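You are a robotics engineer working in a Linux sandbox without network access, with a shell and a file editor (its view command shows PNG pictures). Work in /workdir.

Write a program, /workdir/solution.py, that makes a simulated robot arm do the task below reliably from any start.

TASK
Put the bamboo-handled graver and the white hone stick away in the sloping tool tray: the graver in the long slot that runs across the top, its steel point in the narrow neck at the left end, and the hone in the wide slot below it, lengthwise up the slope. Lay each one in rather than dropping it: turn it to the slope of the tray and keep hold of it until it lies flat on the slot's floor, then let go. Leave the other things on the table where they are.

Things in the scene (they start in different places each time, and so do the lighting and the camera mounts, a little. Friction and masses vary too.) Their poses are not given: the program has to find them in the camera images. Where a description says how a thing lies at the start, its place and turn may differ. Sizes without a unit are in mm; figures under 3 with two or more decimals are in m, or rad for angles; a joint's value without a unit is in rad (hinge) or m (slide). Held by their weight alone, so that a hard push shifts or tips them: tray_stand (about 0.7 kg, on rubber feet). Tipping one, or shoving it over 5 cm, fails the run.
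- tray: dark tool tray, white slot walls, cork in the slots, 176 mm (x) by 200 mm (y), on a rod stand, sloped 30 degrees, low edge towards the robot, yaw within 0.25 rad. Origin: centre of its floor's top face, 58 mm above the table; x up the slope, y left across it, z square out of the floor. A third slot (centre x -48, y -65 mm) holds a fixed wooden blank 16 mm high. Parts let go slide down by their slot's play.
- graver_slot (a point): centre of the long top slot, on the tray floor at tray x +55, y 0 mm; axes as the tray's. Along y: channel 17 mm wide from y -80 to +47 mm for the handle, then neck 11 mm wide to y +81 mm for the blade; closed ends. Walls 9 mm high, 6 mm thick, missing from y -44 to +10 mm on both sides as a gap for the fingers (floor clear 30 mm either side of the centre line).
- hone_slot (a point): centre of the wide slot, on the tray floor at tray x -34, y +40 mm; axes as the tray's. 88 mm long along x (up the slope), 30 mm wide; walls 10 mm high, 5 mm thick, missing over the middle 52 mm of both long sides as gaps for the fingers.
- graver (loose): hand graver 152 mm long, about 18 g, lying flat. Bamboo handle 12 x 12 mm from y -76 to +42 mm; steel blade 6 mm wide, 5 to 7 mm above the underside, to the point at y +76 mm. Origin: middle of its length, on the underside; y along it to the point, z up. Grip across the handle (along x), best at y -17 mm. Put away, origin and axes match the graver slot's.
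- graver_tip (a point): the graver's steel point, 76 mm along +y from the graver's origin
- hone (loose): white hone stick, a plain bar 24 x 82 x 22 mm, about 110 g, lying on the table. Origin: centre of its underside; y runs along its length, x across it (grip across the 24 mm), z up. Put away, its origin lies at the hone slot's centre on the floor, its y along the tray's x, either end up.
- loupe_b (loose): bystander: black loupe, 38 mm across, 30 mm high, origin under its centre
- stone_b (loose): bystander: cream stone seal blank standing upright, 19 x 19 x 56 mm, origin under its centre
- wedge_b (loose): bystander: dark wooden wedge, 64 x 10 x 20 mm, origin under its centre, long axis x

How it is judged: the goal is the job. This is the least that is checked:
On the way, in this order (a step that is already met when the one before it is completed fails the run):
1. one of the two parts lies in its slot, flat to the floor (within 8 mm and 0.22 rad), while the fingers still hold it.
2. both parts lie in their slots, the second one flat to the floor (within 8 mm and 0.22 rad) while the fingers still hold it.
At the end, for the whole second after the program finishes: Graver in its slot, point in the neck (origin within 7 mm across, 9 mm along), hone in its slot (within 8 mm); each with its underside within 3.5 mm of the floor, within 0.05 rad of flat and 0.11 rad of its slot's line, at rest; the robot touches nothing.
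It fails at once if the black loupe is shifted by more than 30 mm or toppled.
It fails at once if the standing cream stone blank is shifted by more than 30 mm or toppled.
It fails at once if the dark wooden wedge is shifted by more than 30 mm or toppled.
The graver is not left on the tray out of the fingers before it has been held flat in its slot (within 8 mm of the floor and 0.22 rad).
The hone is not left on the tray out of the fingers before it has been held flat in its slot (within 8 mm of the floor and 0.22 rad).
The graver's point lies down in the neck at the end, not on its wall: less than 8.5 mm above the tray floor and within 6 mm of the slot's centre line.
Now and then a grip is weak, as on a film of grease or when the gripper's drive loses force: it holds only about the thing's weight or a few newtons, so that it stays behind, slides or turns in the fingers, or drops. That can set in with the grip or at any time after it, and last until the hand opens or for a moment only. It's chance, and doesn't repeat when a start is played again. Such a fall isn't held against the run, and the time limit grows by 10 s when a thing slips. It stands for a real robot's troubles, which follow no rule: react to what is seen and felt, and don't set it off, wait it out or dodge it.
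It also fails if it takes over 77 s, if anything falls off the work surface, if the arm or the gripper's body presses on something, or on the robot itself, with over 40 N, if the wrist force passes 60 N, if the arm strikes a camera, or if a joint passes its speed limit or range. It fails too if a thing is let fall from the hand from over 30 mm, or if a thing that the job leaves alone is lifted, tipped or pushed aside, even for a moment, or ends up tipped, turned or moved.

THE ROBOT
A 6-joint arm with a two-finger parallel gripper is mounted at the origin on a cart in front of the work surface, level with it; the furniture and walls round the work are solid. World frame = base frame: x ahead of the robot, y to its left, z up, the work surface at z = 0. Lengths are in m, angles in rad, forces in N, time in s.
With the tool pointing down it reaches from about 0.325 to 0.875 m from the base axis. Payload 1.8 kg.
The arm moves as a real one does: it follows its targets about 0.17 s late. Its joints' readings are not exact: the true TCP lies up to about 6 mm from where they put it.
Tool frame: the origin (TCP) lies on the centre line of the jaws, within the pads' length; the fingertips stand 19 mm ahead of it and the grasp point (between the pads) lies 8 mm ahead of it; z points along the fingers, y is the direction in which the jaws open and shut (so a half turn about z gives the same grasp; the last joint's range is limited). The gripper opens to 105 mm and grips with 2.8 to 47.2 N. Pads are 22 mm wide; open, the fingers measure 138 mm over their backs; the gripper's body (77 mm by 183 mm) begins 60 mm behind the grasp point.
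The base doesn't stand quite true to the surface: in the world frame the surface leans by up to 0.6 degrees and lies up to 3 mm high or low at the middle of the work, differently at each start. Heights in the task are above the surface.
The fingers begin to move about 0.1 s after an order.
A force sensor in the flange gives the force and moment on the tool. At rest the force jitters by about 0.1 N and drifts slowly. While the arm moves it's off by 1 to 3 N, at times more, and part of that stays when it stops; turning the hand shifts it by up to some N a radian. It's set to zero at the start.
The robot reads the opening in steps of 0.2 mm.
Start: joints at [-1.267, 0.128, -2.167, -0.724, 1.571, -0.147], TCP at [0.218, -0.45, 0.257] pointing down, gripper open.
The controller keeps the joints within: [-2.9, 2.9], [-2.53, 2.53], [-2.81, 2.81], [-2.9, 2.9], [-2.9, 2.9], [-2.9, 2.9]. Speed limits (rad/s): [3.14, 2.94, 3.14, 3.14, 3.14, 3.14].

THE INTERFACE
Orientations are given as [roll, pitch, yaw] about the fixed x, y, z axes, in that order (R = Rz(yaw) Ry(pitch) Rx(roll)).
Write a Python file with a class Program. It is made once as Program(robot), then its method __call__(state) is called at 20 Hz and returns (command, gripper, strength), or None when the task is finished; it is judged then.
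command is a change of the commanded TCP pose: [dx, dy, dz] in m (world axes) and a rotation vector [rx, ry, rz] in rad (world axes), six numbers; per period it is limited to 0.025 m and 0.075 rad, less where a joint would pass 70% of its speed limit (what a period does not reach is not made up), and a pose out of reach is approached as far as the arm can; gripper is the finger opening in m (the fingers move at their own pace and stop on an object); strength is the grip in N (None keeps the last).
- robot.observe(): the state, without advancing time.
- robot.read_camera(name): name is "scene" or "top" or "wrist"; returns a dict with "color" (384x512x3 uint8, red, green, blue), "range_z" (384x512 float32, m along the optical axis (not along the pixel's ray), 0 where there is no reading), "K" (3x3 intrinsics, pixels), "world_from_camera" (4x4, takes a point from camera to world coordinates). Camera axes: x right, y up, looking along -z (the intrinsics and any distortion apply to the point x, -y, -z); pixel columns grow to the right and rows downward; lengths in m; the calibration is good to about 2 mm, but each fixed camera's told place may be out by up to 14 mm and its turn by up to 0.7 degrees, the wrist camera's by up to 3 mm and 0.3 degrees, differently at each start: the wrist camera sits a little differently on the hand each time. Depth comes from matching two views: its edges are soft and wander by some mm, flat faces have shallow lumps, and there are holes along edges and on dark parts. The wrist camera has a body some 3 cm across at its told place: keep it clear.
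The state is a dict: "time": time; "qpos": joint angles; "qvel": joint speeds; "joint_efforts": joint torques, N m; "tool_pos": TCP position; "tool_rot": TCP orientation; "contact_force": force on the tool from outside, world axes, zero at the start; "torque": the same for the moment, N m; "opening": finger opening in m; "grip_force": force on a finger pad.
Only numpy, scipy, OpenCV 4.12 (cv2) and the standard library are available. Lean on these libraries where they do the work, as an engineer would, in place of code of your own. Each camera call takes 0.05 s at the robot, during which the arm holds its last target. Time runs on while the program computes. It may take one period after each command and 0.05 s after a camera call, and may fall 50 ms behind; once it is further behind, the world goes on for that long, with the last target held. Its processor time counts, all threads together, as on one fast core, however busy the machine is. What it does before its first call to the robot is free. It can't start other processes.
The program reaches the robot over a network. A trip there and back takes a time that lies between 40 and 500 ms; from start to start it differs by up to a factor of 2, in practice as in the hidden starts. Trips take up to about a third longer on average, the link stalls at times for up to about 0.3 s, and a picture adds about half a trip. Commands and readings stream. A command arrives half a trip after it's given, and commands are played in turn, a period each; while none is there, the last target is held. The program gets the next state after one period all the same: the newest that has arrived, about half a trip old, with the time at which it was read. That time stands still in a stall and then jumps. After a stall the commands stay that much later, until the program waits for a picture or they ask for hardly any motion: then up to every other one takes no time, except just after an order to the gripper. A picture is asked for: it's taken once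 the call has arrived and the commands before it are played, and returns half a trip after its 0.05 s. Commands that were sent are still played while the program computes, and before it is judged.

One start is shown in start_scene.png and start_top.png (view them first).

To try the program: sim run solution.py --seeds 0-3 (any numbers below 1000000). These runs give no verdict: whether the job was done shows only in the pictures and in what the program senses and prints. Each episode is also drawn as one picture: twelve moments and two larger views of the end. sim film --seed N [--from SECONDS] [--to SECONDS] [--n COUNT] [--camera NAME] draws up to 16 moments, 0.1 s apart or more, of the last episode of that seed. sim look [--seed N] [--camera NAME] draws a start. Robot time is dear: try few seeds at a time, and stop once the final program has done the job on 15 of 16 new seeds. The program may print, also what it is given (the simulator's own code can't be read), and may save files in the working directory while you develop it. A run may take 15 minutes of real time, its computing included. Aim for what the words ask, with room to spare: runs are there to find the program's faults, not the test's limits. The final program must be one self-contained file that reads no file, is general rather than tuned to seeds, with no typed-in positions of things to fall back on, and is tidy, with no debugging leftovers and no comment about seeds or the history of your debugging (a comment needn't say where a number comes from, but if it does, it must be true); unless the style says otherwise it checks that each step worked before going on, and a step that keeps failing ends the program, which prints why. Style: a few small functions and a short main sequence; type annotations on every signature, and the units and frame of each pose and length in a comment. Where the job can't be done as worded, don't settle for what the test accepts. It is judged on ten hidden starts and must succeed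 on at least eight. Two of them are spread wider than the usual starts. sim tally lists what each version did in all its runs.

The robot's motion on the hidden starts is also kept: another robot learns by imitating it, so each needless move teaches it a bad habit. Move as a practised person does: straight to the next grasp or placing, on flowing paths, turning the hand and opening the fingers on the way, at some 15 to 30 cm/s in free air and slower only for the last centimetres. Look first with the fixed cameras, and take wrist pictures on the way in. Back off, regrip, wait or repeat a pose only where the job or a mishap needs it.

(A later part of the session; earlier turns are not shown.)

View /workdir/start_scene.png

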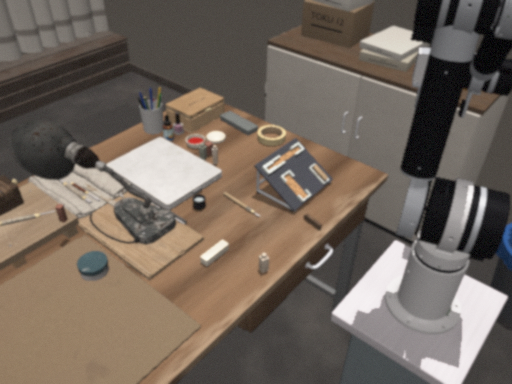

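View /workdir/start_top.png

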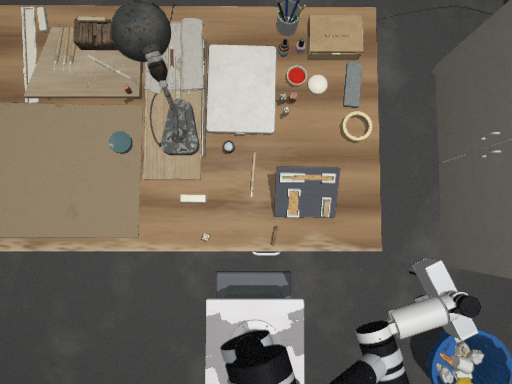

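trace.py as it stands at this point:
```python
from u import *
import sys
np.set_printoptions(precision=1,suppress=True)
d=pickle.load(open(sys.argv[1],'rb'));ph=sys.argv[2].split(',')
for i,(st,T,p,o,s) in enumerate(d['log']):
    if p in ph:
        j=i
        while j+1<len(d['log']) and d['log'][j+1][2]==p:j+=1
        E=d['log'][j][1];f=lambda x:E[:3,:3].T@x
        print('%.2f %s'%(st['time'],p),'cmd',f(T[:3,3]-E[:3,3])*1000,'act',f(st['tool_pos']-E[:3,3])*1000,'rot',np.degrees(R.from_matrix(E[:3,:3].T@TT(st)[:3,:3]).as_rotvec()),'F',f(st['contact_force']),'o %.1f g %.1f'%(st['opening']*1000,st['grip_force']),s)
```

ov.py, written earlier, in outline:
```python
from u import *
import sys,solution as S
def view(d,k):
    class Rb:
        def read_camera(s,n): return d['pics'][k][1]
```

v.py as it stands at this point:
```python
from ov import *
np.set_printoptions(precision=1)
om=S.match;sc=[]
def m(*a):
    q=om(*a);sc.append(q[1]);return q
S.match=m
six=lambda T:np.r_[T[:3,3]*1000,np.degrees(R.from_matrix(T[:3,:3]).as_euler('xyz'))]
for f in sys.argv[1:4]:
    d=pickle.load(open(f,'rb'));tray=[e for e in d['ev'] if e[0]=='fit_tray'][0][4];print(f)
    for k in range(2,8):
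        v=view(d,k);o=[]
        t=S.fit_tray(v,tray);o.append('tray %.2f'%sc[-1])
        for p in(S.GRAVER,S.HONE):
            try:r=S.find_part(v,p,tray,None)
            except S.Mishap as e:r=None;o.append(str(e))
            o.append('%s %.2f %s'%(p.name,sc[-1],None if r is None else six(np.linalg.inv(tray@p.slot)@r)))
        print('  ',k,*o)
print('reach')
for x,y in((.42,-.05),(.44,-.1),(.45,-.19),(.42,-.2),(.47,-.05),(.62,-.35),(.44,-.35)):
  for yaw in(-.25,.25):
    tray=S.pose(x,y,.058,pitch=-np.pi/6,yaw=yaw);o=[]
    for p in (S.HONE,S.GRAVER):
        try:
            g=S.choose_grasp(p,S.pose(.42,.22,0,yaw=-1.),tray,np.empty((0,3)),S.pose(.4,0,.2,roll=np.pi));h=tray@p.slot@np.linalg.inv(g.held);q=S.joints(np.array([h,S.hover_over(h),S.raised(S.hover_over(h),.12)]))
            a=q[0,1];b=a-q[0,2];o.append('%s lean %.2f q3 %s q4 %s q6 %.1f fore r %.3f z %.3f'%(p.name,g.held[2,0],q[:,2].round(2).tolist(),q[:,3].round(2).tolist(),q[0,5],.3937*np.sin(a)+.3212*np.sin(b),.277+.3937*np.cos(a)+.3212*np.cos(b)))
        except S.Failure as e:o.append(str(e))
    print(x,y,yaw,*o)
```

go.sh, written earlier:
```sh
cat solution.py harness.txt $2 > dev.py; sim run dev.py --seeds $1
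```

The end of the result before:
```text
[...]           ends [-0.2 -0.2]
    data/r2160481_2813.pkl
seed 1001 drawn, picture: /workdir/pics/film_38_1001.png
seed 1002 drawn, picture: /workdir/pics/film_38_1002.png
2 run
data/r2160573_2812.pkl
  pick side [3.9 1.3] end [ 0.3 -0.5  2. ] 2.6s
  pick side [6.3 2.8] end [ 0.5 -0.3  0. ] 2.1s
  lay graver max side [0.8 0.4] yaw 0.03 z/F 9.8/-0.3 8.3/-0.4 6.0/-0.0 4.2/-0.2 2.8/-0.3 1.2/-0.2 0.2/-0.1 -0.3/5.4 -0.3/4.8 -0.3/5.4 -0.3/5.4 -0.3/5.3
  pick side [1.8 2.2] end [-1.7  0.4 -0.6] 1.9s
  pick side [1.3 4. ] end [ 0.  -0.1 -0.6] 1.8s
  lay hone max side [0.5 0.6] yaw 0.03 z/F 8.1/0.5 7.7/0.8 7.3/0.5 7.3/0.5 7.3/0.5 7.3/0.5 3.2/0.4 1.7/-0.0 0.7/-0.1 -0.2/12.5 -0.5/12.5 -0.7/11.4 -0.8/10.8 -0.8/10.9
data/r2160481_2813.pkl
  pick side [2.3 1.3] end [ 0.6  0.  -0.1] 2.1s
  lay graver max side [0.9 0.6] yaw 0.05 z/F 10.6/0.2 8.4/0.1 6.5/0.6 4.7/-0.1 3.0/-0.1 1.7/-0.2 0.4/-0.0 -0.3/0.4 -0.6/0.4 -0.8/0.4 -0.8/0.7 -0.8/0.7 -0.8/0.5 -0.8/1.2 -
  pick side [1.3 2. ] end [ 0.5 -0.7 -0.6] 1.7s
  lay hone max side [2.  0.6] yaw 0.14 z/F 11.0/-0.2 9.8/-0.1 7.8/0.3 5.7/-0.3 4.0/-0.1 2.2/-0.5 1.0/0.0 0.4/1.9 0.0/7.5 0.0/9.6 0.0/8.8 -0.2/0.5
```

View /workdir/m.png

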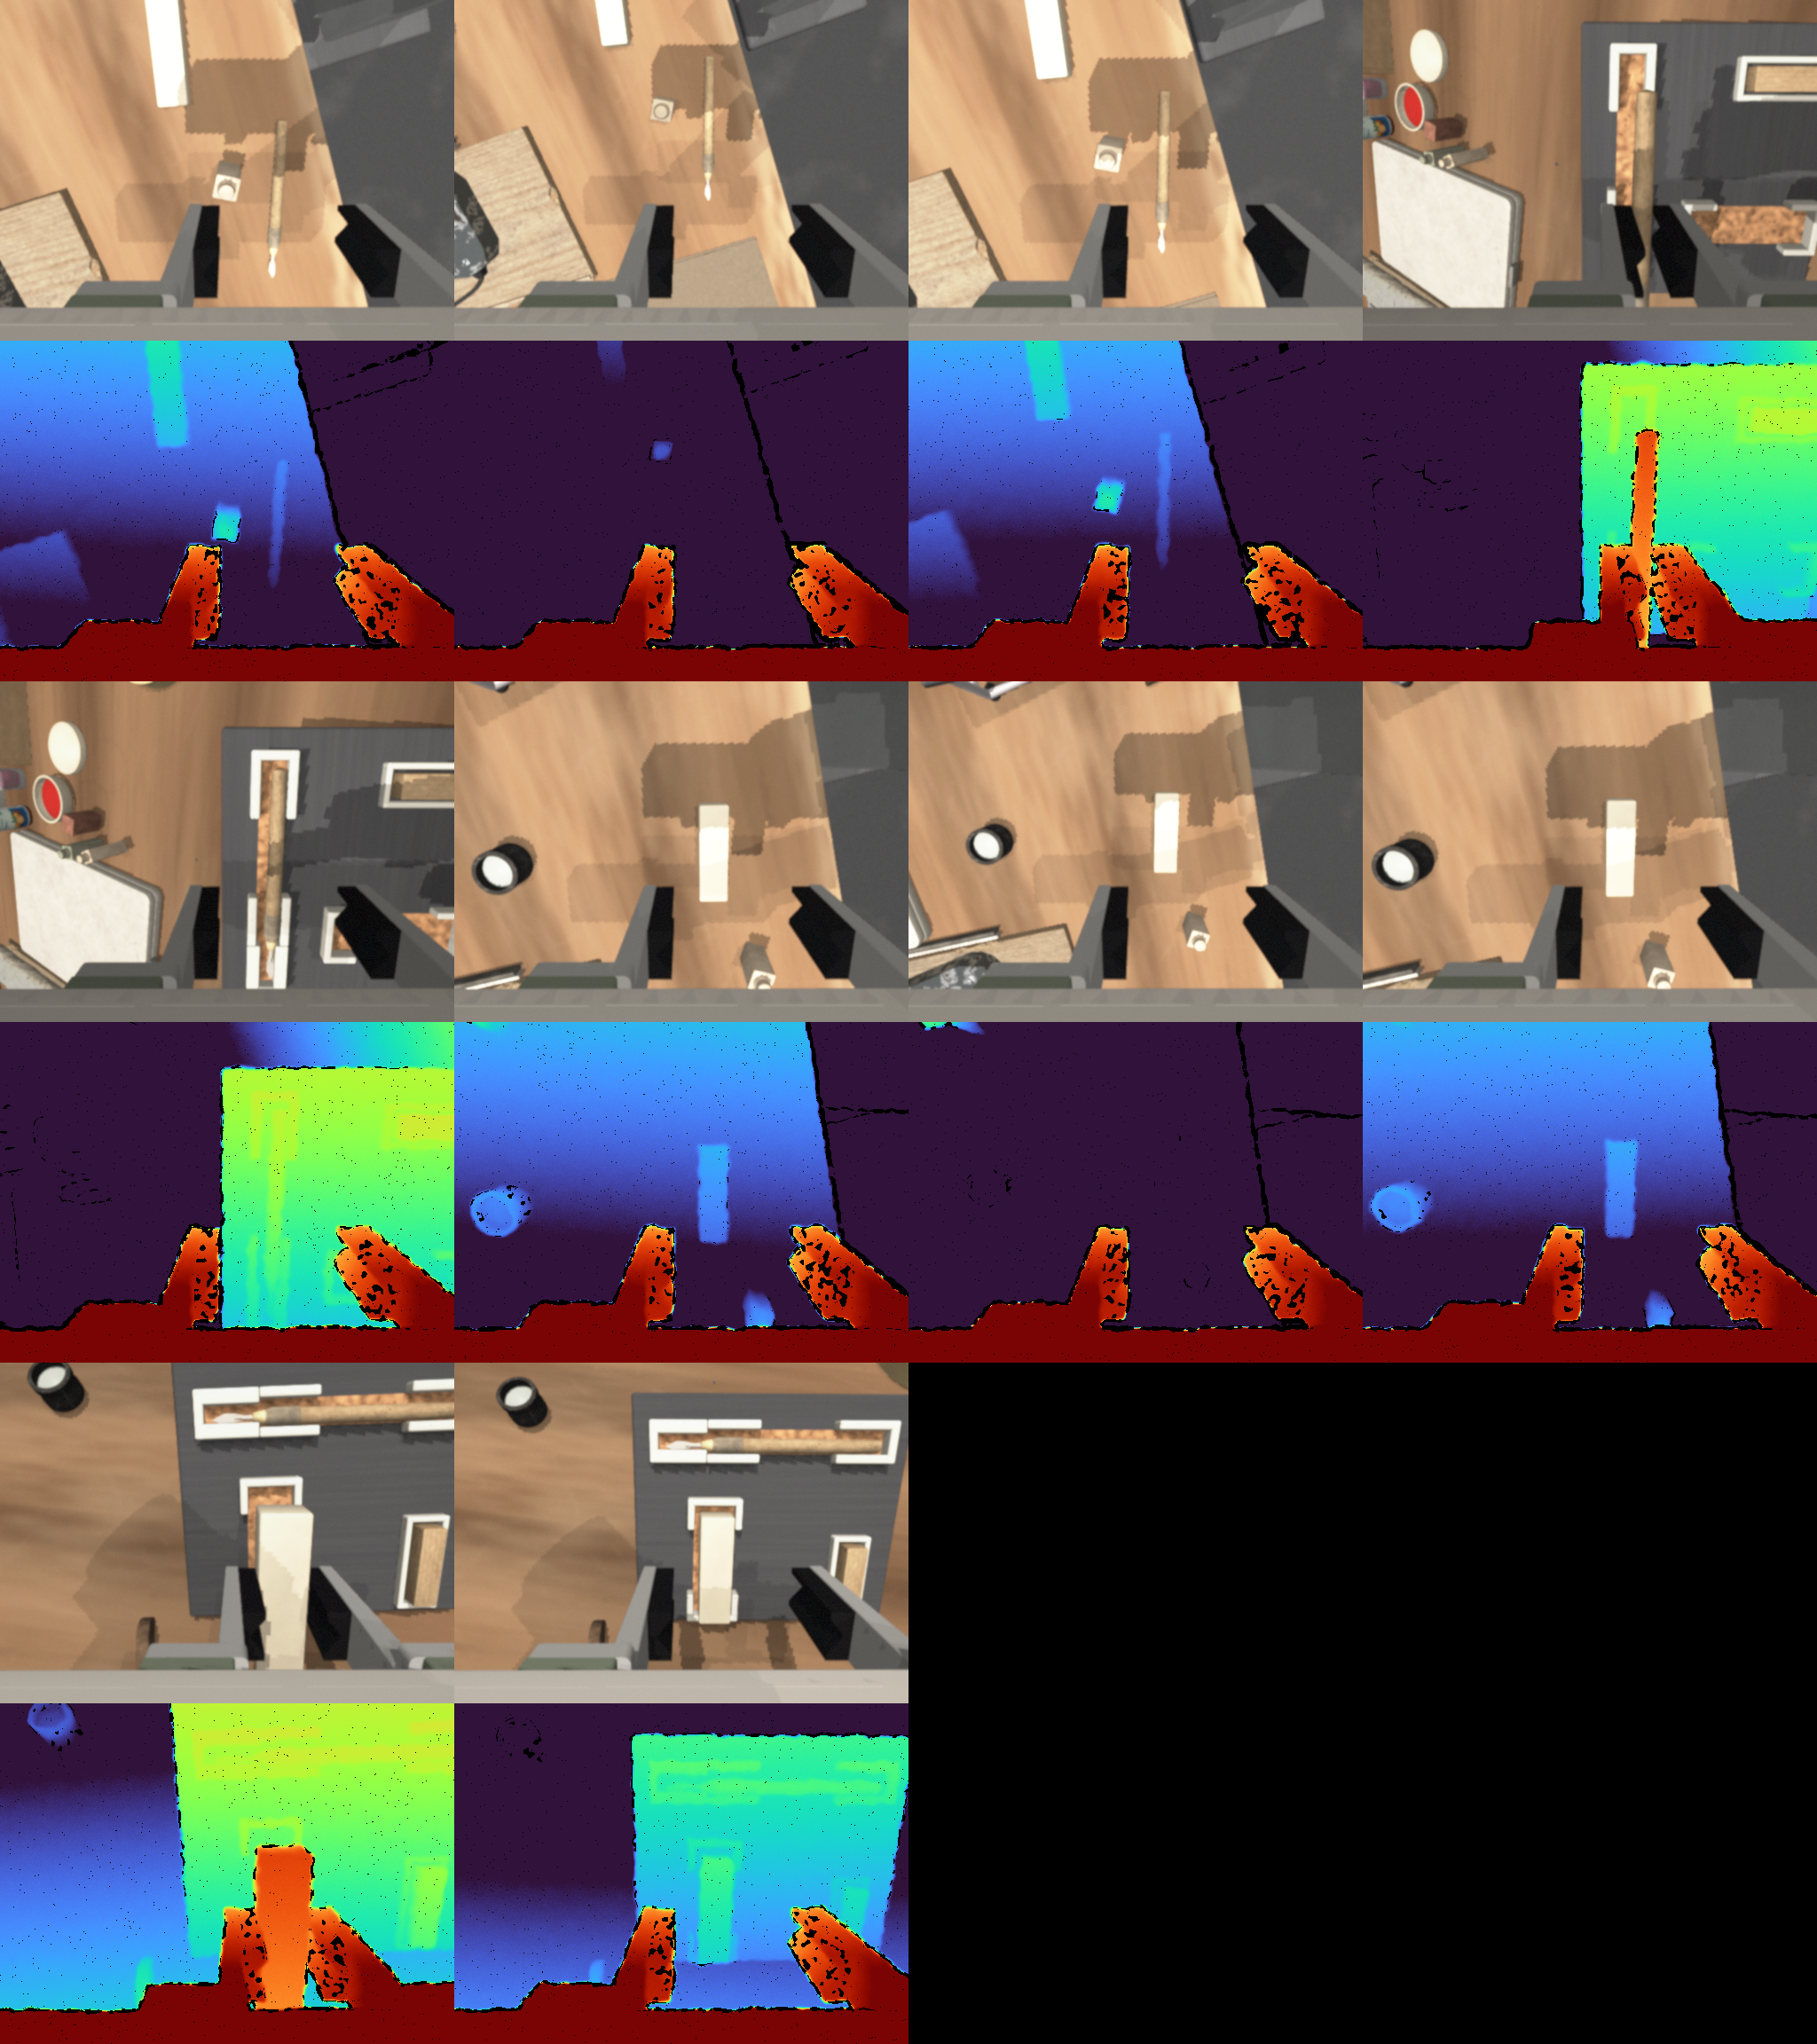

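```bash
cd /workdir; python3 trace.py data/r2160573_2812.pkl pick | sed 's/ F.*o / o /' | awk '$1>11 && $1<14'; cat > v.py <<'E'
from ov import *
np.set_printoptions(precision=1)
d=pickle.load(open('data/r2160573_2812.pkl','rb'));L=d['log']
E=[x for x in L if x[2]=='pick' and x[0]['time']<14][-1][1]
for l in L:
    if 11.6<l[0]['time']<13.4:
        z=S.into(E,l[0]['tool_pos'])[2]
        print('%.2f %.0f'%(l[0]['time'],z*1000),(l[0]['qpos']-S.joints((E@S.pose(z=z))[None])[0])*1000,l[0]['qvel'][:4]*1000,l[0]['joint_efforts'][:4],S.joints(l[1][None])[0][:3].round(4).tolist())
im=np.zeros((500,1500,3),'u1')
for i,(name,t,k,a,r) in enumerate([e for e in d['ev'] if e[0]=='find_part'][:3]):
    p=S.into(r,view(d,k).points);p=p[p[:,2]>.005];p=p[np.argsort(p[:,2])];c=cm(p[:,2][None],0,.06)[0]
    for (x,y,z),cc in zip(p,c):
        if abs(x)<.06 and abs(y)<.06: cv2.circle(im,(int(250+i*500+x*4000),int(250-y*4000)),2,cc.tolist(),-1)
    cv2.rectangle(im,(250+i*500-28*4,250-114),(250+i*500-6*4,250+114),(255,255,255))
cv2.imwrite('m.png',im)
E
python3 v.py
```

View /workdir/m.png

```text
11.47 pick cmd [   7.     0.8 -119.2] act [  -4.2    0.5 -137.7] rot [0.4 0.6 0. ] o 60.1 g 0.0 25.0
11.72 pick cmd [   6.9    0.8 -118.4] act [   4.6    1.2 -120.5] rot [ 0.   0.6 -0. ] o 60.1 g 0.0 25.0
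11.76 pick cmd [   6.7    0.8 -116.3] act [   5.     1.  -120.5] rot [ 0.1  0.5 -0. ] o 60.1 g 0.0 25.0
11.82 pick cmd [   6.2    0.7 -112.5] act [   5.6    0.6 -120.7] rot [0.1 0.5 0.1] o 60.1 g 0.0 25.0
11.88 pick cmd [   5.5    0.7 -106.9] act [   6.     0.5 -120.8] rot [0.2 0.4 0.1] o 59.3 g 0.0 25.0
11.92 pick cmd [  4.7   0.5 -99.5] act [   6.1    0.4 -120.7] rot [0.2 0.4 0.1] o 54.7 g 0.0 25.0
11.97 pick cmd [  3.7   0.4 -91. ] act [   6.1    0.4 -120.1] rot [0.2 0.3 0.1] o 45.2 g 0.0 25.0
12.03 pick cmd [  2.7   0.3 -82.1] act [   5.9    0.2 -119. ] rot [0.2 0.3 0.1] o 36.2 g 0.0 25.0
12.07 pick cmd [  1.7   0.2 -73.8] act [   5.5   -0.2 -116.7] rot [0.3 0.2 0.1] o 28.1 g 0.0 25.0
12.12 pick cmd [  1.    0.1 -66.4] act [   5.1   -0.7 -113. ] rot [0.4 0.1 0.1] o 24.7 g 0.0 25.0
12.17 pick cmd [  0.5   0.1 -60.2] act [   4.7   -1.1 -108.8] rot [0.4 0.1 0.1] o 23.7 g 0.0 25.0
12.22 pick cmd [  0.2   0.  -55.1] act [   4.1   -1.8 -101.4] rot [0.4 0.1 0.1] o 23.1 g 0.0 25.0
12.28 pick cmd [  0.1   0.  -50.8] act [  3.6  -2.4 -93.8] rot [0.3 0.  0.2] o 23.1 g 0.0 25.0
12.32 pick cmd [  0.    0.  -47.1] act [  3.2  -3.  -85.5] rot [0.3 0.  0.2] o 23.1 g 0.0 25.0
12.36 pick cmd [ -0.   -0.  -43.5] act [  3.   -3.3 -79.8] rot [0.2 0.1 0.2] o 22.9 g 0.0 25.0
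12.43 pick cmd [ -0.  -0. -40.] act [  3.   -3.3 -68.8] rot [0.  0.2 0.3] o 22.9 g 0.0 25.0
12.47 pick cmd [ -0.   -0.  -36.5] act [  3.3  -3.2 -61.7] rot [-0.1  0.3  0.3] o 22.9 g 0.0 25.0
12.51 pick cmd [ -0.  -0. -33.] act [  3.4  -3.1 -57.6] rot [-0.1  0.3  0.3] o 22.9 g 0.0 25.0
12.57 pick cmd [ -0.   -0.  -29.5] act [  3.7  -2.9 -50.9] rot [-0.2  0.3  0.4] o 22.9 g 0.0 25.0
12.62 pick cmd [ -0.  -0. -26.] act [  3.8  -2.8 -46.8] rot [-0.2  0.3  0.4] o 22.9 g 0.0 25.0
12.68 pick cmd [ -0.   -0.  -22.5] act [  4.   -2.8 -43.2] rot [-0.2  0.3  0.4] o 22.9 g 0.0 25.0
12.72 pick cmd [ -0.   -0.  -19.1] act [  4.2  -2.6 -39.8] rot [-0.2  0.3  0.4] o 22.9 g 0.0 25.0
12.78 pick cmd [ -0.   -0.  -15.6] act [  4.4  -2.4 -36.3] rot [-0.2  0.3  0.4] o 22.9 g 0.0 25.0
12.82 pick cmd [ -0.   -0.  -12.3] act [  4.8  -2.1 -32.7] rot [-0.2  0.3  0.4] o 22.9 g 0.0 25.0
12.88 pick cmd [-0.  -0.  -9.1] act [  5.3  -1.7 -29.1] rot [-0.3  0.4  0.4] o 22.9 g 0.0 25.0
12.93 pick cmd [-0.  -0.  -6.2] act [  5.9  -1.2 -25.4] rot [-0.3  0.4  0.4] o 22.9 g 0.0 25.0
12.97 pick cmd [-0.  -0.  -3.9] act [  6.2  -0.9 -21.8] rot [-0.4  0.5  0.4] o 22.9 g 0.0 25.0
13.02 pick cmd [-0.  -0.  -2.1] act [  6.3  -0.9 -18.9] rot [-0.4  0.5  0.4] o 22.9 g 0.0 25.0
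13.06 pick cmd [-0.  -0.  -0.9] act [  6.1  -0.9 -16.1] rot [-0.4  0.5  0.4] o 22.9 g 0.0 25.0
13.12 pick cmd [-0.  -0.  -0.3] act [  5.   -0.9 -11.8] rot [-0.3  0.4  0.4] o 22.9 g 0.0 25.0
13.18 pick cmd [-0.  -0.  -0.1] act [ 4.1 -0.8 -8.8] rot [-0.2  0.4  0.3] o 22.9 g 0.0 25.0
13.22 pick cmd [0. 0. 0.] act [ 3.3 -0.6 -6. ] rot [-0.2  0.3  0.2] o 22.9 g 0.0 25.0
13.28 pick cmd [0. 0. 0.] act [ 2.8 -0.3 -3.6] rot [-0.2  0.3  0.1] o 22.9 g 0.0 25.0
13.32 pick cmd [0. 0. 0.] act [ 2.3 -0.1 -1.7] rot [-0.2  0.3  0.1] o 22.9 g 0.0 25.0
13.38 pick cmd [0. 0. 0.] act [ 1.8  0.1 -0.5] rot [-0.2  0.3  0.1] o 22.9 g 0.0 25.0
13.42 pick cmd [0. 0. 0.] act [1.5 0.1 0.1] rot [-0.2  0.2  0. ] o 22.9 g 0.0 25.0
13.47 pick cmd [0. 0. 0.] act [1.2 0.1 0.3] rot [-0.1  0.2  0. ] o 22.9 g 0.0 25.0
13.53 pick cmd [0. 0. 0.] act [ 0.8 -0.1  0.2] rot [-0.1  0.1 -0. ] o 18.9 g 0.0 25.0
13.57 pick cmd [0. 0. 0.] act [ 0.5 -0.3  0. ] rot [-0.   0.1 -0. ] o 11.3 g 0.1 25.0
11.72 -120 [-2.3 -9.  -7.1  8.8 -8.5 -2.8] [ -31.8   25.5  -52.6 -112.8] [-11.6  -9.9  -0.8  -6.1] [0.4052, 0.3486, -2.5346]
11.76 -121 [-3.5 -8.2 -9.   4.5 -8.1 -3.7] [-31.    5.2 -40.3 -74.1] [-11.6  -4.9  -0.9  -6. ] [0.4056, 0.3578, -2.5357]
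11.82 -121 [ -5.3  -7.4 -11.1  -0.2  -7.5  -4.5] [-24.8   1.4 -24.2 -38.7] [-11.4  -0.9  -1.1  -6. ] [0.4063, 0.3748, -2.5377]
11.88 -121 [ -6.3  -7.2 -12.2  -2.1  -7.2  -4.9] [-17.3   5.4 -16.3 -34.8] [-11.    3.2  -1.1  -6.1] [0.4074, 0.4005, -2.5403]
11.92 -121 [ -6.8  -6.9 -12.8  -3.5  -7.1  -5. ] [ -8.4  26.8 -10.4 -54.8] [-10.4   6.5  -1.3  -6.2] [0.4088, 0.4341, -2.543]
11.97 -120 [ -6.9  -6.3 -13.3  -5.4  -6.8  -5. ] [   0.4   81.4  -18.  -118. ] [-5.7 14.8 -1.6 -6.5] [0.4104, 0.4732, -2.5451]
12.03 -119 [ -7.   -5.1 -13.5  -8.1  -6.5  -5.1] [  -1.4  168.1  -28.3 -227.4] [ 1.4 24.3 -1.9 -6.7] [0.4121, 0.514, -2.5463]
12.07 -117 [ -7.1  -3.2 -13.3 -11.5  -6.2  -5.2] [   2.1  290.4  -36.  -358.2] [ 5.  31.9 -2.  -6.8] [0.4136, 0.5526, -2.5464]
12.12 -113 [ -7.2  -1.2 -12.4 -14.   -5.9  -5.3] [   0.4  419.   -36.7 -471.1] [ 6.  30.2 -2.1 -6.8] [0.4149, 0.5865, -2.5458]
12.17 -109 [ -7.4  -0.  -11.1 -14.4  -5.5  -5.5] [  -1.6  514.7  -40.4 -560.1] [ 6.7 31.1 -2.3 -7. ] [0.4158, 0.615, -2.545]
12.22 -101 [ -7.8   1.7  -8.8 -14.5  -4.9  -5.9] [   1.8  641.3  -33.3 -683.9] [ 8.1 29.3 -2.5 -6.9] [0.4164, 0.6383, -2.5441]
12.28 -94 [ -8.1   2.6  -6.3 -12.8  -4.4  -5.4] [   3.4  718.7  -23.4 -729. ] [ 9.3 20.7 -2.5 -6.9] [0.4168, 0.6575, -2.5434]
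12.32 -85 [-8.5  2.4 -3.4 -8.6 -3.8 -5. ] [   0.2  744.8    4.1 -716.8] [10.6  8.  -1.4 -6.7] [0.417, 0.6743, -2.5427]
12.36 -80 [-8.8  1.7 -1.6 -4.9 -3.4 -4.7] [   1.7  731.4   -1.9 -685. ] [11.2 -0.3  1.7 -6.7] [0.4171, 0.6902, -2.5419]
12.43 -69 [-9.2 -1.3  0.6  3.9 -2.8 -4.3] [   0.   645.1    0.6 -591.3] [ 12.1 -12.9   5.2  -6.5] [0.4173, 0.7058, -2.541]
12.47 -62 [-9.6 -3.6  1.2  9.1 -2.5 -4.2] [   0.6  554.6   -0.7 -510.6] [ 12.5 -16.9   5.7  -6.6] [0.4175, 0.7214, -2.54]
12.51 -58 [-9.8 -4.7  1.2 11.3 -2.3 -4.1] [   0.4  495.6    3.6 -466.3] [ 12.5 -16.8   5.6  -6.6] [0.4176, 0.737, -2.5387]
12.57 -51 [-10.1  -5.6   0.6  12.7  -2.1  -4. ] [   0.5  396.1    1.  -389.3] [ 12.5 -12.6   5.1  -6.4] [0.4178, 0.7525, -2.5373]
12.62 -47 [-10.2  -5.4  -0.   11.8  -2.   -4. ] [  -2.1  347.    -0.8 -353.3] [12.5 -8.   4.7 -6.4] [0.4179, 0.7679, -2.5357]
12.68 -43 [-10.4  -4.9  -0.8  10.1  -2.   -4. ] [   2.   321.6   -1.2 -325.4] [12.5 -4.3  4.9 -6.3] [0.4181, 0.7833, -2.534]
12.72 -40 [-10.6  -4.6  -1.6   8.8  -1.9  -4. ] [  -1.2  313.     0.6 -310.7] [12.6 -2.1  5.3 -6.4] [0.4183, 0.7985, -2.5321]
12.78 -36 [-10.7  -4.6  -2.7   8.   -1.9  -4. ] [  -0.8  309.2   -1.5 -297. ] [12.7 -1.2  6.2 -6.4] [0.4184, 0.8134, -2.5301]
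12.82 -33 [-10.9  -5.   -4.    7.8  -1.9  -4.1] [   0.6  311.4   -1.7 -285.2] [12.9 -1.1  7.4 -6.4] [0.4186, 0.8278, -2.5279]
12.88 -29 [-11.1  -5.6  -5.4   8.2  -1.9  -4. ] [  -0.2  312.4   -4.3 -282.3] [13.  -1.5  8.9 -6.4] [0.4187, 0.8415, -2.5258]
12.93 -25 [-11.2  -6.5  -7.1   8.8  -1.9  -4.1] [  -2.3  312.7    1.3 -278.2] [13.2 -2.  10.8 -6.4] [0.4188, 0.8538, -2.5237]
12.97 -22 [-11.4  -7.   -8.1   9.3  -1.9  -4.1] [  -0.4  304.6   31.1 -271.8] [13.5 -2.6  9.5 -6.4] [0.4189, 0.8639, -2.5219]
13.02 -19 [-11.5  -6.8  -8.1   9.1  -1.9  -4.1] [   1.1  301.8   41.7 -266.3] [13.8 -3.   8.9 -6.4] [0.419, 0.8714, -2.5205]
13.06 -16 [-11.2  -6.6  -7.9   8.9  -1.9  -3.7] [  17.6  297.    50.6 -257.4] [13.4 -3.5  9.5 -6.4] [0.4191, 0.8763, -2.5196]
13.12 -12 [-9.3 -5.6 -6.2  8.  -1.9 -2.9] [  38.2  281.    71.2 -242.9] [12.  -6.1  8.8 -6.3] [0.4191, 0.8789, -2.5191]
13.18 -9 [-7.5 -4.9 -4.7  7.6 -1.9 -2.5] [  38.2  262.6   64.3 -209.7] [11.5 -9.   8.3 -6.2] [0.4191, 0.88, -2.5189]
13.22 -6 [-5.9 -4.7 -3.6  7.8 -1.9 -2.2] [  31.4  226.9   57.1 -187.4] [ 11.2 -12.2   8.   -6.3] [0.4191, 0.8802, -2.5189]
13.28 -4 [-4.4 -4.6 -2.9  8.2 -1.9 -1.9] [  26.   180.3   46.7 -143.2] [ 11.  -14.9   8.   -6.2] [0.4191, 0.8802, -2.5189]
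13.32 -2 [-3.3 -4.6 -2.3  8.5 -1.9 -1.7] [  19.8  133.3   32.6 -105.8] [ 11.  -16.4   7.8  -6.1] [0.4191, 0.8802, -2.5189]
13.38 -0 [-2.4 -4.4 -1.8  8.2 -1.1 -1.5] [ 19.9  86.2  22.3 -74.9] [ 11.  -16.3   7.8  -6.2] [0.4191, 0.8802, -2.5189]
```

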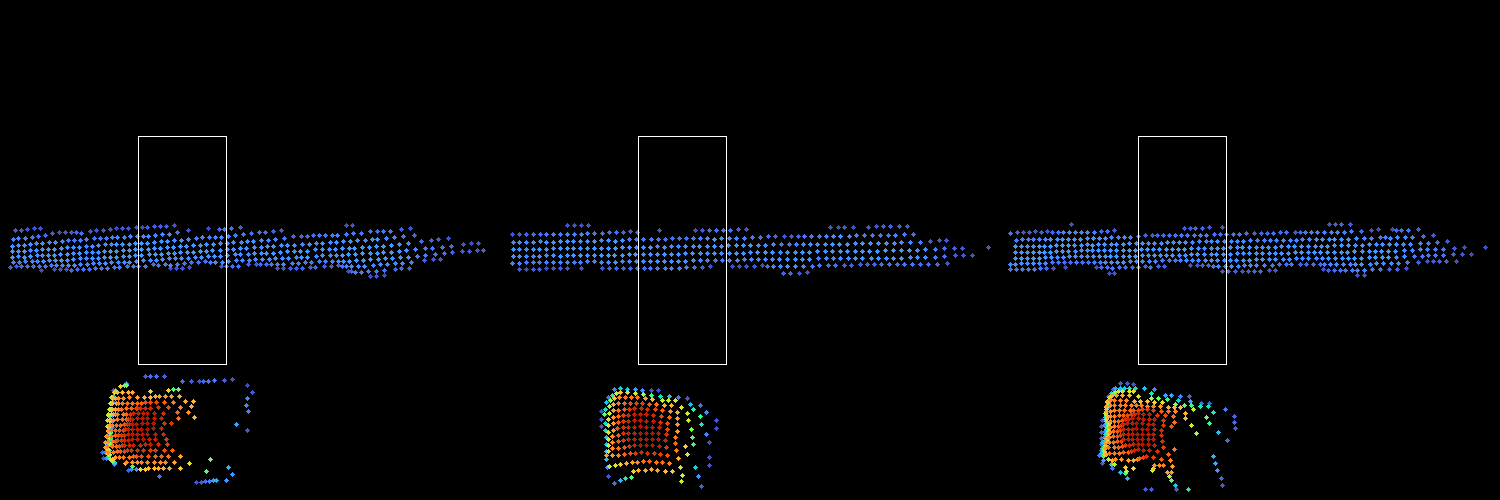

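```bash
cd /workdir && cat -n solution.py | sed -n 1,420p
```

```bash
cd /workdir && cat -n solution.py | sed -n 420,900p
```

```bash
cd /workdir && ls; cat go.sh harness.txt lay.py trace.py redo.py ends.py; sim tally
```

```text
     1	"""Put the graver and the hone away in the sloping tool tray.
     2	
     3	The top camera says roughly where things are. A wrist picture on the way in to each grasp and
     4	each placing measures them, and one on the way out checks the result.
     5	
     6	Lengths are in m, angles in rad, forces in N and times in s unless marked. A pose is a 4x4
     7	matrix, in the world frame unless marked. Frames:
     8	  hand: the tool frame (z along the fingers, y the way the jaws open, x towards the camera).
     9	  part: origin in the middle of the underside, x along the part (to the graver's point), z up.
    10	  tray: origin in the middle of the floor, x up the slope, y left, z out of the floor.
    11	"""
    12	from __future__ import annotations
    13	
    14	from dataclasses import dataclass
    15	from itertools import product
    16	from typing import Any, Callable, Generator, Iterable, Sequence
    17	
    18	import cv2
    19	import numpy as np
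    20	from scipy.ndimage import convolve1d, map_coordinates
    21	from scipy.optimize import least_squares
    22	from scipy.spatial.transform import Rotation
    23	from scipy.stats import siegelslopes
    24	
    25	cv2.setNumThreads(1)
    26	
    27	Array = np.ndarray
    28	State = dict[str, Any]
    29	Command = tuple[Array, float, float]
    30	Steps = Generator[Command, None, Any]
    31	
    32	PERIOD = 0.05  # s
    33	
    34	# The hand, in m and N.
    35	FINGERTIP = 0.019  # hand z
    36	FINGER_HALF_WIDTH = 0.011  # hand x
    37	FINGER_THICKNESS = 0.017  # hand y
    38	PAD_ROOT = -0.0266  # hand z of the pads' upper ends
    39	PAD_MIDDLE = 0.0005  # hand y midway between the grooved pads as the camera sees them from one side
    40	BODY = (0.0385, 0.0915, -0.052)  # hand frame: half sizes in x and y, z of the lower face
    41	LOOK_OPENING = 0.06  # leaves a part in view between the fingers
    42	FIRM_GRIP, SOFT_GRIP = 25.0, 6.0  # the soft grip lets a part yield when it meets the floor
    43	
    44	# The arm and its motion, in m unless marked.
    45	FAST, DESCENT, NEAR, SLOW = 0.28, 0.19, 0.14, 0.04  # m/s
    46	TURN_RATE, JOINT_RATE = 1.25, 1.8  # rad/s
    47	JOINT_RANGE = np.array([2.88, 2.51, 2.80, 2.88, 2.88, 2.85])  # rad either way
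    48	SHOULDER_Z, UPPER_ARM, FOREARM, WRIST_LINK, SIDESTEP, TOOL_LENGTH = (  # fitted to the arm's readings
    49	    0.277, 0.3937, 0.3212, 0.2038, 0.0731, 0.1972)
    50	# A joint that reverses sticks until its servo has wound up. It is led by this much (rad) for a while (s).
    51	FRICTION_LEAD, LEAD_TIME = np.array([0.011, 0.011, 0.011, 0.011, 0.003, 0.003]), 0.22
    52	START_SAG = 0.0013  # how much lower the hand hangs at the start than it stops after coming down
    53	TRAVEL_HEIGHT = 0.12  # world z of fingertips and carried parts; the tray's top edge is lower
    54	SEARCH_HEIGHT = 0.19  # world z of the fingertips when looking for a lost part
    55	INNER_RADIUS = 0.365  # least distance from the base axis for a raised hand pointing down
    56	
    57	# The scene, in m unless marked.
    58	TRAY_SLOPE = np.pi / 6  # rad
    59	TRAY_HEIGHT = 0.058  # world z of the tray's origin
    60	TRAY_HALF = np.array([0.088, 0.100])  # tray x, y
    61	WORK_CENTRE, WORK_HALF = np.array([0.53, 0, 0]), np.array([0.27, 0.55, 0.15])  # box searched, world
    62	
    63	ATTEMPTS = 6  # per part
    64	
    65	
    66	class Mishap(Exception):
    67	    """A step did not work, but the part can be looked for and tried again."""
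    68	
    69	
    70	class Regrip(Mishap):
    71	    """The part is in the fingers, but must be put down and gripped afresh."""
    72	
    73	
    74	class Failure(Exception):
    75	    """The job cannot go on."""
    76	
    77	
    78	# ---------------------------------------------------------------- geometry
    79	
    80	def pose(x: float = 0, y: float = 0, z: float = 0,
    81	         roll: float = 0, pitch: float = 0, yaw: float = 0) -> Array:
    82	    """Pose from a position and angles about the fixed x, y and z axes."""
    83	    matrix = np.eye(4)
    84	    matrix[:3, :3] = Rotation.from_euler("xyz", [roll, pitch, yaw]).as_matrix()
    85	    matrix[:3, 3] = x, y, z
    86	    return matrix
    87	
    88	
    89	def into(frame: Array, points: Array) -> Array:
    90	    """Points (..., 3) expressed in the frame."""
    91	    return (points - frame[:3, 3]) @ frame[:3, :3]
    92	
    93	
    94	def out_of(frame: Array, points: Array) -> Array:
    95	    """Points (..., 3) given in the frame, expressed in its parent."""
    96	    return points @ frame[:3, :3].T + frame[:3, 3]
    97	
    98	
    99	def heading(frame: Array) -> float:
   100	    """Direction of the frame's x axis about its parent's z axis."""
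   101	    return float(np.arctan2(frame[1, 0], frame[0, 0]))
   102	
   103	
   104	def backed(hand: Array, back: float, up: float = 0) -> Array:
   105	    """The hand pose drawn back along the fingers, then raised along world z."""
   106	    return pose(z=up) @ hand @ pose(z=-back)
   107	
   108	
   109	def raised(hand: Array, height: float) -> Array:
   110	    """The hand pose with its fingertips at least at this world z, and within reach."""
   111	    result = hand.copy()
   112	    result[2, 3] = max(hand[2, 3], height + FINGERTIP)
   113	    result[:2, 3] *= max(1.0, INNER_RADIUS / np.hypot(*hand[:2, 3]))
   114	    return result
   115	
   116	
   117	def to_polar(hand: Array) -> Array:
   118	    """Hand pose as radius, azimuth, z, yaw and tilt (x, y); yaw is cut where the last joint ends."""
   119	    x, y, z = hand[:3, 3]
   120	    tilt = Rotation.align_vectors(hand[:3, 2], [0, 0, -1])[0]
   121	    azimuth = np.arctan2(y, x)
   122	    middle = azimuth - 0.2
   123	    yaw = heading(tilt.inv().as_matrix() @ hand[:3, :3])
   124	    yaw = middle + (yaw - middle + np.pi) % (2 * np.pi) - np.pi
   125	    return np.array([np.hypot(x, y), azimuth, z, yaw, *tilt.as_rotvec()[:2]])
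   126	
   127	
   128	def from_polar(polar: Array) -> Array:
   129	    """Hand poses (n, 4, 4) from rows of to_polar."""
   130	    radius, azimuth, z, yaw, tilt_x, tilt_y = polar.T
   131	    zero = np.zeros_like(z)
   132	    turn = (Rotation.from_rotvec(np.c_[tilt_x, tilt_y, zero])
   133	            * Rotation.from_euler("xyz", np.c_[zero + np.pi, zero, yaw]))
   134	    hands = np.tile(np.eye(4), (len(polar), 1, 1))
   135	    hands[:, :3, :3] = turn.as_matrix()
   136	    hands[:, :3, 3] = np.c_[radius * np.cos(azimuth), radius * np.sin(azimuth), z]
   137	    return hands
   138	
   139	
   140	def forward(angles: Array) -> Array:
   141	    """Hand pose for these joint angles."""
   142	    pitches = np.cumsum(angles[1:4] * (1, -1, 1))
   143	    links = np.array([UPPER_ARM, FOREARM, WRIST_LINK])
   144	    wrist = pose(links @ np.sin(pitches), SIDESTEP, SHOULDER_Z + links @ np.cos(pitches), pitch=pitches[2])
   145	    return (pose(yaw=angles[0]) @ wrist @ pose(pitch=np.pi / 2, yaw=angles[4] - np.pi / 2)
   146	            @ pose(z=TOOL_LENGTH, yaw=np.pi + angles[5]))
   147	
   148	
   149	def joints(hands: Array) -> Array:
   150	    """Joint angles (n, 6) for hand poses (n, 4, 4), elbow up."""
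   151	    x_axis, y_axis, z_axis, tcp = np.moveaxis(hands[:, :3], 2, 0)
   152	    wrist = tcp - TOOL_LENGTH * z_axis
   153	    base = np.arctan2(wrist[:, 1], wrist[:, 0]) - np.arcsin(SIDESTEP / np.hypot(*wrist[:, :2].T))
   154	    outward = np.c_[np.cos(base), np.sin(base), 0 * base]
   155	    across = np.cross([0, 0, 1], outward)
   156	    link = np.cross(z_axis, across)
   157	    link /= np.linalg.norm(link, axis=1, keepdims=True)
   158	    forearm_end = wrist - WRIST_LINK * link
   159	    reach, rise = np.vecdot(forearm_end, outward), forearm_end[:, 2] - SHOULDER_Z
   160	    elbow = np.arccos(np.clip((reach**2 + rise**2 - UPPER_ARM**2 - FOREARM**2) / (2 * UPPER_ARM * FOREARM), -1, 1))
   161	    shoulder = np.arctan2(reach, rise) - np.arctan2(FOREARM * np.sin(elbow), UPPER_ARM + FOREARM * np.cos(elbow))
   162	    bend = np.arctan2(np.vecdot(link, outward), link[:, 2]) - shoulder - elbow
   163	    return np.c_[base, shoulder, -elbow, bend, np.arccos(-np.vecdot(z_axis, across)),
   164	                 np.arctan2(-np.vecdot(y_axis, link), np.vecdot(x_axis, link))]
   165	
   166	
   167	def reachable(*hands: Array) -> bool:
   168	    """Whether all these hand poses keep the joints within range."""
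   169	    return bool((np.abs(joints(np.array(hands))) < JOINT_RANGE).all())
   170	
   171	
   172	def trajectory(start: Array, legs: Sequence[tuple[Array, float]]) -> Array:
   173	    """Hand poses, one per period, through the legs' (end pose, m/s), with the corners rounded."""
   174	    knots, times = [to_polar(start)], [0.0]
   175	    for end, speed in legs:
   176	        polar = np.linspace(knots[-1], to_polar(end), 9)
   177	        hands = from_polar(polar)
   178	        durations = np.max([np.linalg.norm(np.diff(hands[:, :3, 3], axis=0), axis=1) / speed,
   179	                            np.linalg.norm(np.diff(polar[:, 3:], axis=0), axis=1) / TURN_RATE,
   180	                            np.abs(np.diff(joints(hands), axis=0)).max(axis=1) / JOINT_RATE], axis=0)
   181	        knots.extend(polar[1:])
   182	        times.extend(times[-1] + np.cumsum(durations + 1e-6))
   183	    window = np.hanning(11)[1:-1]
   184	    ticks = PERIOD * np.arange(-3, np.ceil(times[-1] / PERIOD) + 5)
   185	    polar = np.array([np.interp(ticks, times, column) for column in np.transpose(knots)]).T
   186	    return from_polar(convolve1d(polar, window / window.sum(), axis=0, mode="nearest"))
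   187	
   188	
   189	# ---------------------------------------------------------------- models
   190	
   191	class Outline:
   192	    """A thing seen from above, drawn from boxes (x0, x1, y0, y1 in mm, share of full height)."""
   193	    CELL = 0.0005  # m
   194	
   195	    def __init__(self, boxes: Sequence[tuple[float, ...]], margin: float) -> None:
   196	        table = np.array(boxes, float)
   197	        self.margin = margin  # m, width of the clear rim round the thing
   198	        radius = np.hypot(np.abs(table[:, :2]).max(), np.abs(table[:, 2:4]).max()) / 1000
   199	        self.half = int((radius + margin) / self.CELL)
   200	        mm = np.arange(-self.half, self.half + 1) * self.CELL * 1000
   201	        sharp = np.zeros((len(mm), len(mm)), np.float32)
   202	        for x0, x1, y0, y1, share in boxes:
   203	            cover = np.outer(np.clip(np.minimum(mm - y0, y1 - mm) * 2 + 0.5, 0, 1),
   204	                             np.clip(np.minimum(mm - x0, x1 - mm) * 2 + 0.5, 0, 1))
   205	            sharp = np.maximum(sharp, np.float32(share * cover))
   206	        self.image = cv2.GaussianBlur(sharp, (0, 0), 2)
   207	        self.distance = cv2.distanceTransform(np.uint8(sharp == 0), cv2.DIST_L2, 3) * self.CELL
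   208	        self.rim = np.float32((self.distance > 0.002) & (self.distance < margin))
   209	
   210	    def sample(self, layer: Array, xy: Array) -> Array:
   211	        """A layer (image or distance) at points (n, 2) of the thing's frame."""
   212	        return map_coordinates(layer, xy.T[::-1] / self.CELL + self.half, float, order=1, mode="nearest")
   213	
   214	    def points(self, spacing: float, z: float) -> Array:
   215	        """Points (n, 3) that fill the outline at this z of the thing's frame."""
   216	        step = round(spacing / self.CELL)
   217	        xy = (np.argwhere(self.image[::step, ::step] > 0.4)[:, ::-1] * step - self.half) * self.CELL
   218	        return np.c_[xy, np.full(len(xy), z)]
   219	
   220	    def kernel(self, cell: float) -> Array:
   221	        """Filter on a grid of this cell size: mean inside the outline less mean on its rim."""
   222	        size = 2 * round(self.half * self.CELL / cell) + 1
   223	        weights = cv2.GaussianBlur(self.image / self.image.sum() - self.rim / self.rim.sum(),
   224	                                   (0, 0), 0.3 * cell / self.CELL)
   225	        scale = self.CELL / cell
   226	        shrink = np.c_[np.eye(2) * scale, np.full(2, size // 2 - self.half * scale)]
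   227	        return cv2.warpAffine(weights, shrink, (size, size)) / scale**2
   228	
   229	
   230	@dataclass(frozen=True, eq=False)
   231	class Part:
   232	    """A loose part and how it is handled; lengths in m."""
   233	    name: str
   234	    outline: Outline  # part frame
   235	    body: tuple[float, float]  # part x of the ends of the full-height body as the depth camera sees them
   236	    width: float  # along part y, between the jaws
   237	    top: float  # part z of the top as the depth camera sees it
   238	    taper: float  # slope of that top along part x
   239	    grip_x: float  # part x at which it is gripped
   240	    tip_gap: float  # part z of the fingertips when it is gripped
   241	    slot: Array  # pose of the part when put away, tray frame
   242	    reversible: bool  # whether it may go in either way round
   243	    least_score: float  # of a match with its outline in a wrist view
   244	
   245	
   246	GRAVER = Part(
   247	    "graver", Outline([(-75, 44, -5.2, 5.2, 1), (44, 52, -3.5, 3.5, 0.75), (52, 73, -2.3, 2.3, 0.55)], 0.011),
   248	    body=(-0.0737, 0.048), width=0.012, top=0.011, taper=0.015, grip_x=-0.017, tip_gap=0.0035,
   249	    slot=pose(0.055, 0, yaw=np.pi / 2), reversible=False, least_score=0.48)
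   250	HONE = Part(
   251	    "hone", Outline([(-41, 41, -12, 12, 1)], 0.011),
   252	    body=(-0.041, 0.041), width=0.024, top=0.022, taper=0.0, grip_x=0.0, tip_gap=0.0045,
   253	    slot=pose(-0.034, 0.040), reversible=True, least_score=0.6)
   254	GRAVER_STREAK = Outline([(-76, 76, -4.5, 4.5, 1)], 0.012)  # part frame, as the top camera sees it
   255	WALL_HEIGHT, BLANK_HEIGHT = 0.009, 0.016  # tray z
   256	WALLS = Outline([  # tray frame: the graver's slot, the hone's slot, the third slot with its blank
   257	    (40.5, 46.5, -86, -44, 1), (63.5, 69.5, -86, -44, 1), (40.5, 69.5, -86, -80, 1),
   258	    (40.5, 46.5, 10, 87, 1), (63.5, 69.5, 10, 87, 1), (40.5, 69.5, 81, 87, 1),
   259	    (40.5, 49.5, 47, 87, 1), (60.5, 69.5, 47, 87, 1),
   260	    (-83, -78, 20, 60, 1), (-83, -60, 20, 25, 1), (-83, -60, 55, 60, 1),
   261	    (10, 15, 20, 60, 1), (-8, 15, 20, 25, 1), (-8, 15, 55, 60, 1),
   262	    (-82, -14, -79, -51, 0.8), (-78, -20, -73, -57, 1)], 0.009)
   263	FLOOR_POINTS = np.array([(x, y, 0) for x, y in product(*np.linspace(-TRAY_HALF, TRAY_HALF, 25).T)])  # tray frame
   264	WALL_POINTS = WALLS.points(0.002, WALL_HEIGHT)  # tray frame
   265	
   266	
   267	# ---------------------------------------------------------------- vision
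   268	
   269	@dataclass
   270	class View:
   271	    """What one wrist picture shows; lengths in m."""
   272	    eye: Array  # camera position, world
   273	    points: Array  # (n, 3) surface points, world, without the hand and what it holds
   274	    hand: Array  # hand pose when the picture was taken, world
   275	    near: Array  # (m, 3) points of the hand and what it holds, hand frame
   276	
   277	
   278	def unproject(picture: dict[str, Array], depth: Array, step: int = 1) -> Array:
   279	    """Camera-frame points (rows, columns, 3) of every step-th pixel; NaN without a reading."""
   280	    (fx, _, cx), (_, fy, cy), _ = picture["K"]
   281	    row, column = np.indices(depth.shape)[:, ::step, ::step]
   282	    z = np.where(depth > 0, depth, np.nan)[::step, ::step]
   283	    return np.dstack([(column - cx) / fx * z, (cy - row) / fy * z, -z])
   284	
   285	
   286	def mount_error(picture: dict[str, Array], mount: Array, opening: float) -> Array:
   287	    """Hand-frame shift that puts the open fingers, as the wrist camera sees them, where they are."""
   288	    points = out_of(mount, unproject(picture, picture["range_z"])).reshape(-1, 3)
   289	    points = points[(points[:, 2] < FINGERTIP) & (np.abs(points[:, 1]) > opening / 2 - 0.008)]
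   290	    shift = np.zeros(3)
   291	    for _ in range(3):
   292	        x, y, z = (points + shift).T
   293	        outside, alongside = np.abs(y) - opening / 2, (z > -0.02) & (z < 0.008)
   294	        front = alongside & (y < 0) & (outside > 0.003) & (outside < 0.012) & (x > 0.006)
   295	        faces = alongside & (np.abs(x) < 0.005) & (outside < 0.009)
   296	        roots = (np.abs(z - PAD_ROOT) < 0.006) & (np.abs(x) < 0.008) & (outside > 0.005) & (outside < 0.008)
   297	        shift += (FINGER_HALF_WIDTH - np.median(x[front]),
   298	                  PAD_MIDDLE - (np.median(y[faces & (y < 0)]) + np.median(y[faces & (y > 0)])) / 2,
   299	                  PAD_ROOT - np.median(z[roots]))
   300	    return shift if np.linalg.norm(shift) < 0.008 else np.zeros(3)
   301	
   302	
   303	def levelled(frame: Array, points: Array, band: float) -> Array:
   304	    """The frame moved onto the main plane among the points within this band of its x-y plane."""
   305	    local = into(frame, points)
   306	    local = local[np.abs(local[:, 2]) < band][::3]
   307	    if len(local) < 200:
   308	        return frame
   309	    design, plane = np.c_[local[:, :2], np.ones(len(local))], np.array([0, 0, np.median(local[:, 2])])
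   310	    for share in (70, 60, 60, 60):
   311	        miss = np.abs(local[:, 2] - design @ plane)
   312	        keep = miss <= np.percentile(miss, share)
   313	        plane = np.linalg.lstsq(design[keep], local[keep, 2], rcond=None)[0]
   314	    return frame @ pose(z=plane[2], roll=np.arctan(plane[1]), pitch=-np.arctan(plane[0]))
   315	
   316	
   317	def on_plane(frame: Array, eye: Array, points: Array, height: float) -> Array:
   318	    """Where the lines of sight to the points cross the frame's plane z = height: (n, 2), that frame."""
   319	    eye, points = into(frame, eye), into(frame, points)
   320	    return eye[:2] + (points - eye)[:, :2] * ((height - eye[2]) / (points - eye)[:, 2:])
   321	
   322	
   323	def match(outline: Outline, xy: Array, evidence: Array, cell: float, reach: float | Array,
   324	          angles: Iterable[float]) -> tuple[Array, float]:
   325	    """Best pose of the outline within reach of the origin, and its score (1 at best).
   326	
   327	    xy (n, 2) are samples, and evidence says from 0 to 1 how much each looks like the thing.
   328	    """
   329	    kernel = outline.kernel(cell)
   330	    half, steps = len(kernel) // 2, np.full(2, reach / cell).astype(int)
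   331	    size = 2 * (half + steps) + 1
   332	    index = np.rint(xy / cell).astype(int) + half + steps
   333	    keep = ((index >= 0) & (index < size)).all(axis=1)
   334	    cells = index[keep] @ [1, size[0]]
   335	    total, count = (cv2.GaussianBlur(np.float32(np.bincount(cells, weights, size.prod())).reshape(size[::-1]),
   336	                                     (3, 3), 0.4) for weights in (evidence[keep], None))
   337	    grid = (total + 0.001) / (count + 0.01)  # cells out of sight count as slight evidence
   338	    best = (-np.inf, 0.0, (0, 0))
   339	    for angle in angles:
   340	        turned = cv2.warpAffine(kernel, cv2.getRotationMatrix2D((half, half), -np.degrees(angle), 1), kernel.shape)
   341	        _, score, _, place = cv2.minMaxLoc(cv2.matchTemplate(grid, turned, cv2.TM_CCORR))
   342	        best = max(best, (score, angle, place))
   343	    return pose(*(np.array(best[2]) - steps) * cell, yaw=best[1]), best[0]
   344	
   345	
   346	def refine(outline: Outline, frame: Array, eye: Array, points: Array, top: float) -> Array:
   347	    """The frame slid and turned in its plane to fit the outline to the points' heights."""
   348	    xy = on_plane(frame, eye, points, 0.75 * top)
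   349	    keep = outline.sample(outline.distance, xy) < outline.margin
   350	    xy, share = xy[keep], np.clip(into(frame, points[keep])[:, 2] / top, 0, 1)
   351	
   352	    def misfit(change: Array) -> Array:
   353	        x, y, yaw = change
   354	        turn = np.array([[np.cos(yaw), -np.sin(yaw)], [np.sin(yaw), np.cos(yaw)]])
   355	        return outline.sample(outline.image, (xy - (x, y)) @ turn) - share
   356	
   357	    fit = least_squares(misfit, np.zeros(3), x_scale=(0.003, 0.003, 0.05), loss="soft_l1", f_scale=0.3,
   358	                        ftol=1e-4, max_nfev=20)
   359	    return frame @ pose(*fit.x[:2], yaw=fit.x[2])
   360	
   361	
   362	def top_line(x: Array, z: Array) -> tuple[float, float] | None:
   363	    """Slope and intercept of the upper surface in a side view (x, z) of a strip of points."""
   364	    bins = np.rint(x / 0.004)
   365	    full = [b for b in np.unique(bins) if (bins == b).sum() >= 3]
   366	    if len(full) < 4:
   367	        return None
   368	    line = siegelslopes([np.median(z[bins == b]) for b in full], [np.mean(x[bins == b]) for b in full])
   369	    return float(line.slope), float(line.intercept)
   370	
   371	
   372	def disc(width: int) -> Array:
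   373	    """Round structuring element this many pixels across."""
   374	    return cv2.getStructuringElement(cv2.MORPH_ELLIPSE, (width, width))
   375	
   376	
   377	def brightness(colour: Array, mask: Array, width: int, contrast: float) -> Array:
   378	    """From 0 to 1, how much paler each masked pixel is than those within this many pixels."""
   379	    blue = np.log(np.float32(np.where(mask, colour[..., 2], 255)) + 10)
   380	    return np.clip(cv2.morphologyEx(blue, cv2.MORPH_TOPHAT, disc(width))[mask] / contrast, 0, 1)
   381	
   382	
   383	def survey(picture: dict[str, Array]) -> tuple[Array, dict[Part, Array]]:
   384	    """Rough poses of the tray and of the parts from a picture by the top camera."""
   385	    camera, colour = picture["world_from_camera"], picture["color"]
   386	    eye = camera[:3, 3]
   387	    sights = out_of(camera, unproject(picture, np.ones_like(picture["range_z"])))
   388	    points = out_of(camera, unproject(picture, cv2.medianBlur(picture["range_z"], 5)))
   389	    work = (np.abs(points - WORK_CENTRE) < WORK_HALF).all(axis=2)
   390	    height = np.float32(np.nan_to_num(into(levelled(np.eye(4), points[work], 0.04), points)[..., 2]))
   391	
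   392	    pixel = eye[2] / picture["K"][0, 0]  # m on the table
   393	    slope = np.hypot(*np.gradient(cv2.blur(height, (7, 7)))) / pixel
   394	    sloped = work & (np.abs(slope - np.tan(TRAY_SLOPE)) < 0.25) & (height > 0.015)
   395	    column, row = cv2.minMaxLoc(cv2.GaussianBlur(np.float32(sloped), (0, 0), 0.05 / pixel))[3]
   396	    tray = survey_tray(eye, sights[work], brightness(colour, work, 7, 0.5), sights[row, column])
   397	
   398	    furniture = cv2.dilate(cv2.morphologyEx(np.uint8(height > 0.008), cv2.MORPH_OPEN, disc(15)), disc(9))
   399	    bare = (furniture == 0)[work]
   400	    parts = {}
   401	    for part, outline, width, contrast in ((HONE, HONE.outline, 13, 0.7), (GRAVER, GRAVER_STREAK, 7, 0.3)):
   402	        xy = on_plane(pose(*WORK_CENTRE), eye, sights[work], part.top)
   403	        evidence = brightness(colour, work, width, contrast) * bare
   404	        found, score = match(outline, xy, evidence, 0.003, WORK_HALF[:2], np.arange(0, np.pi, np.pi / 60))
   405	        if score < 0.25:
   406	            raise Failure(f"the top camera does not show the {part.name}")
   407	        local = (xy - found[:2, 3]) @ found[:2, :2]
   408	        bare &= outline.sample(outline.distance, local) > 0.008
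   409	        if not part.reversible:
   410	            found = found @ steel_end(local, np.float32(colour[work]))
   411	        parts[part] = pose(*WORK_CENTRE) @ found
   412	    return tray, parts
   413	
   414	
   415	def survey_tray(eye: Array, sights: Array, paleness: Array, middle: Array) -> Array:
   416	    """The tray's pose from its white walls; sights and middle are world points on lines of sight."""
   417	    def tray_at(sight: Array, yaw: float) -> Array:
   418	        x, y = on_plane(np.eye(4), eye, sight[None], TRAY_HEIGHT)[0]
   419	        return pose(x, y, TRAY_HEIGHT, pitch=-TRAY_SLOPE, yaw=yaw)
   420
```

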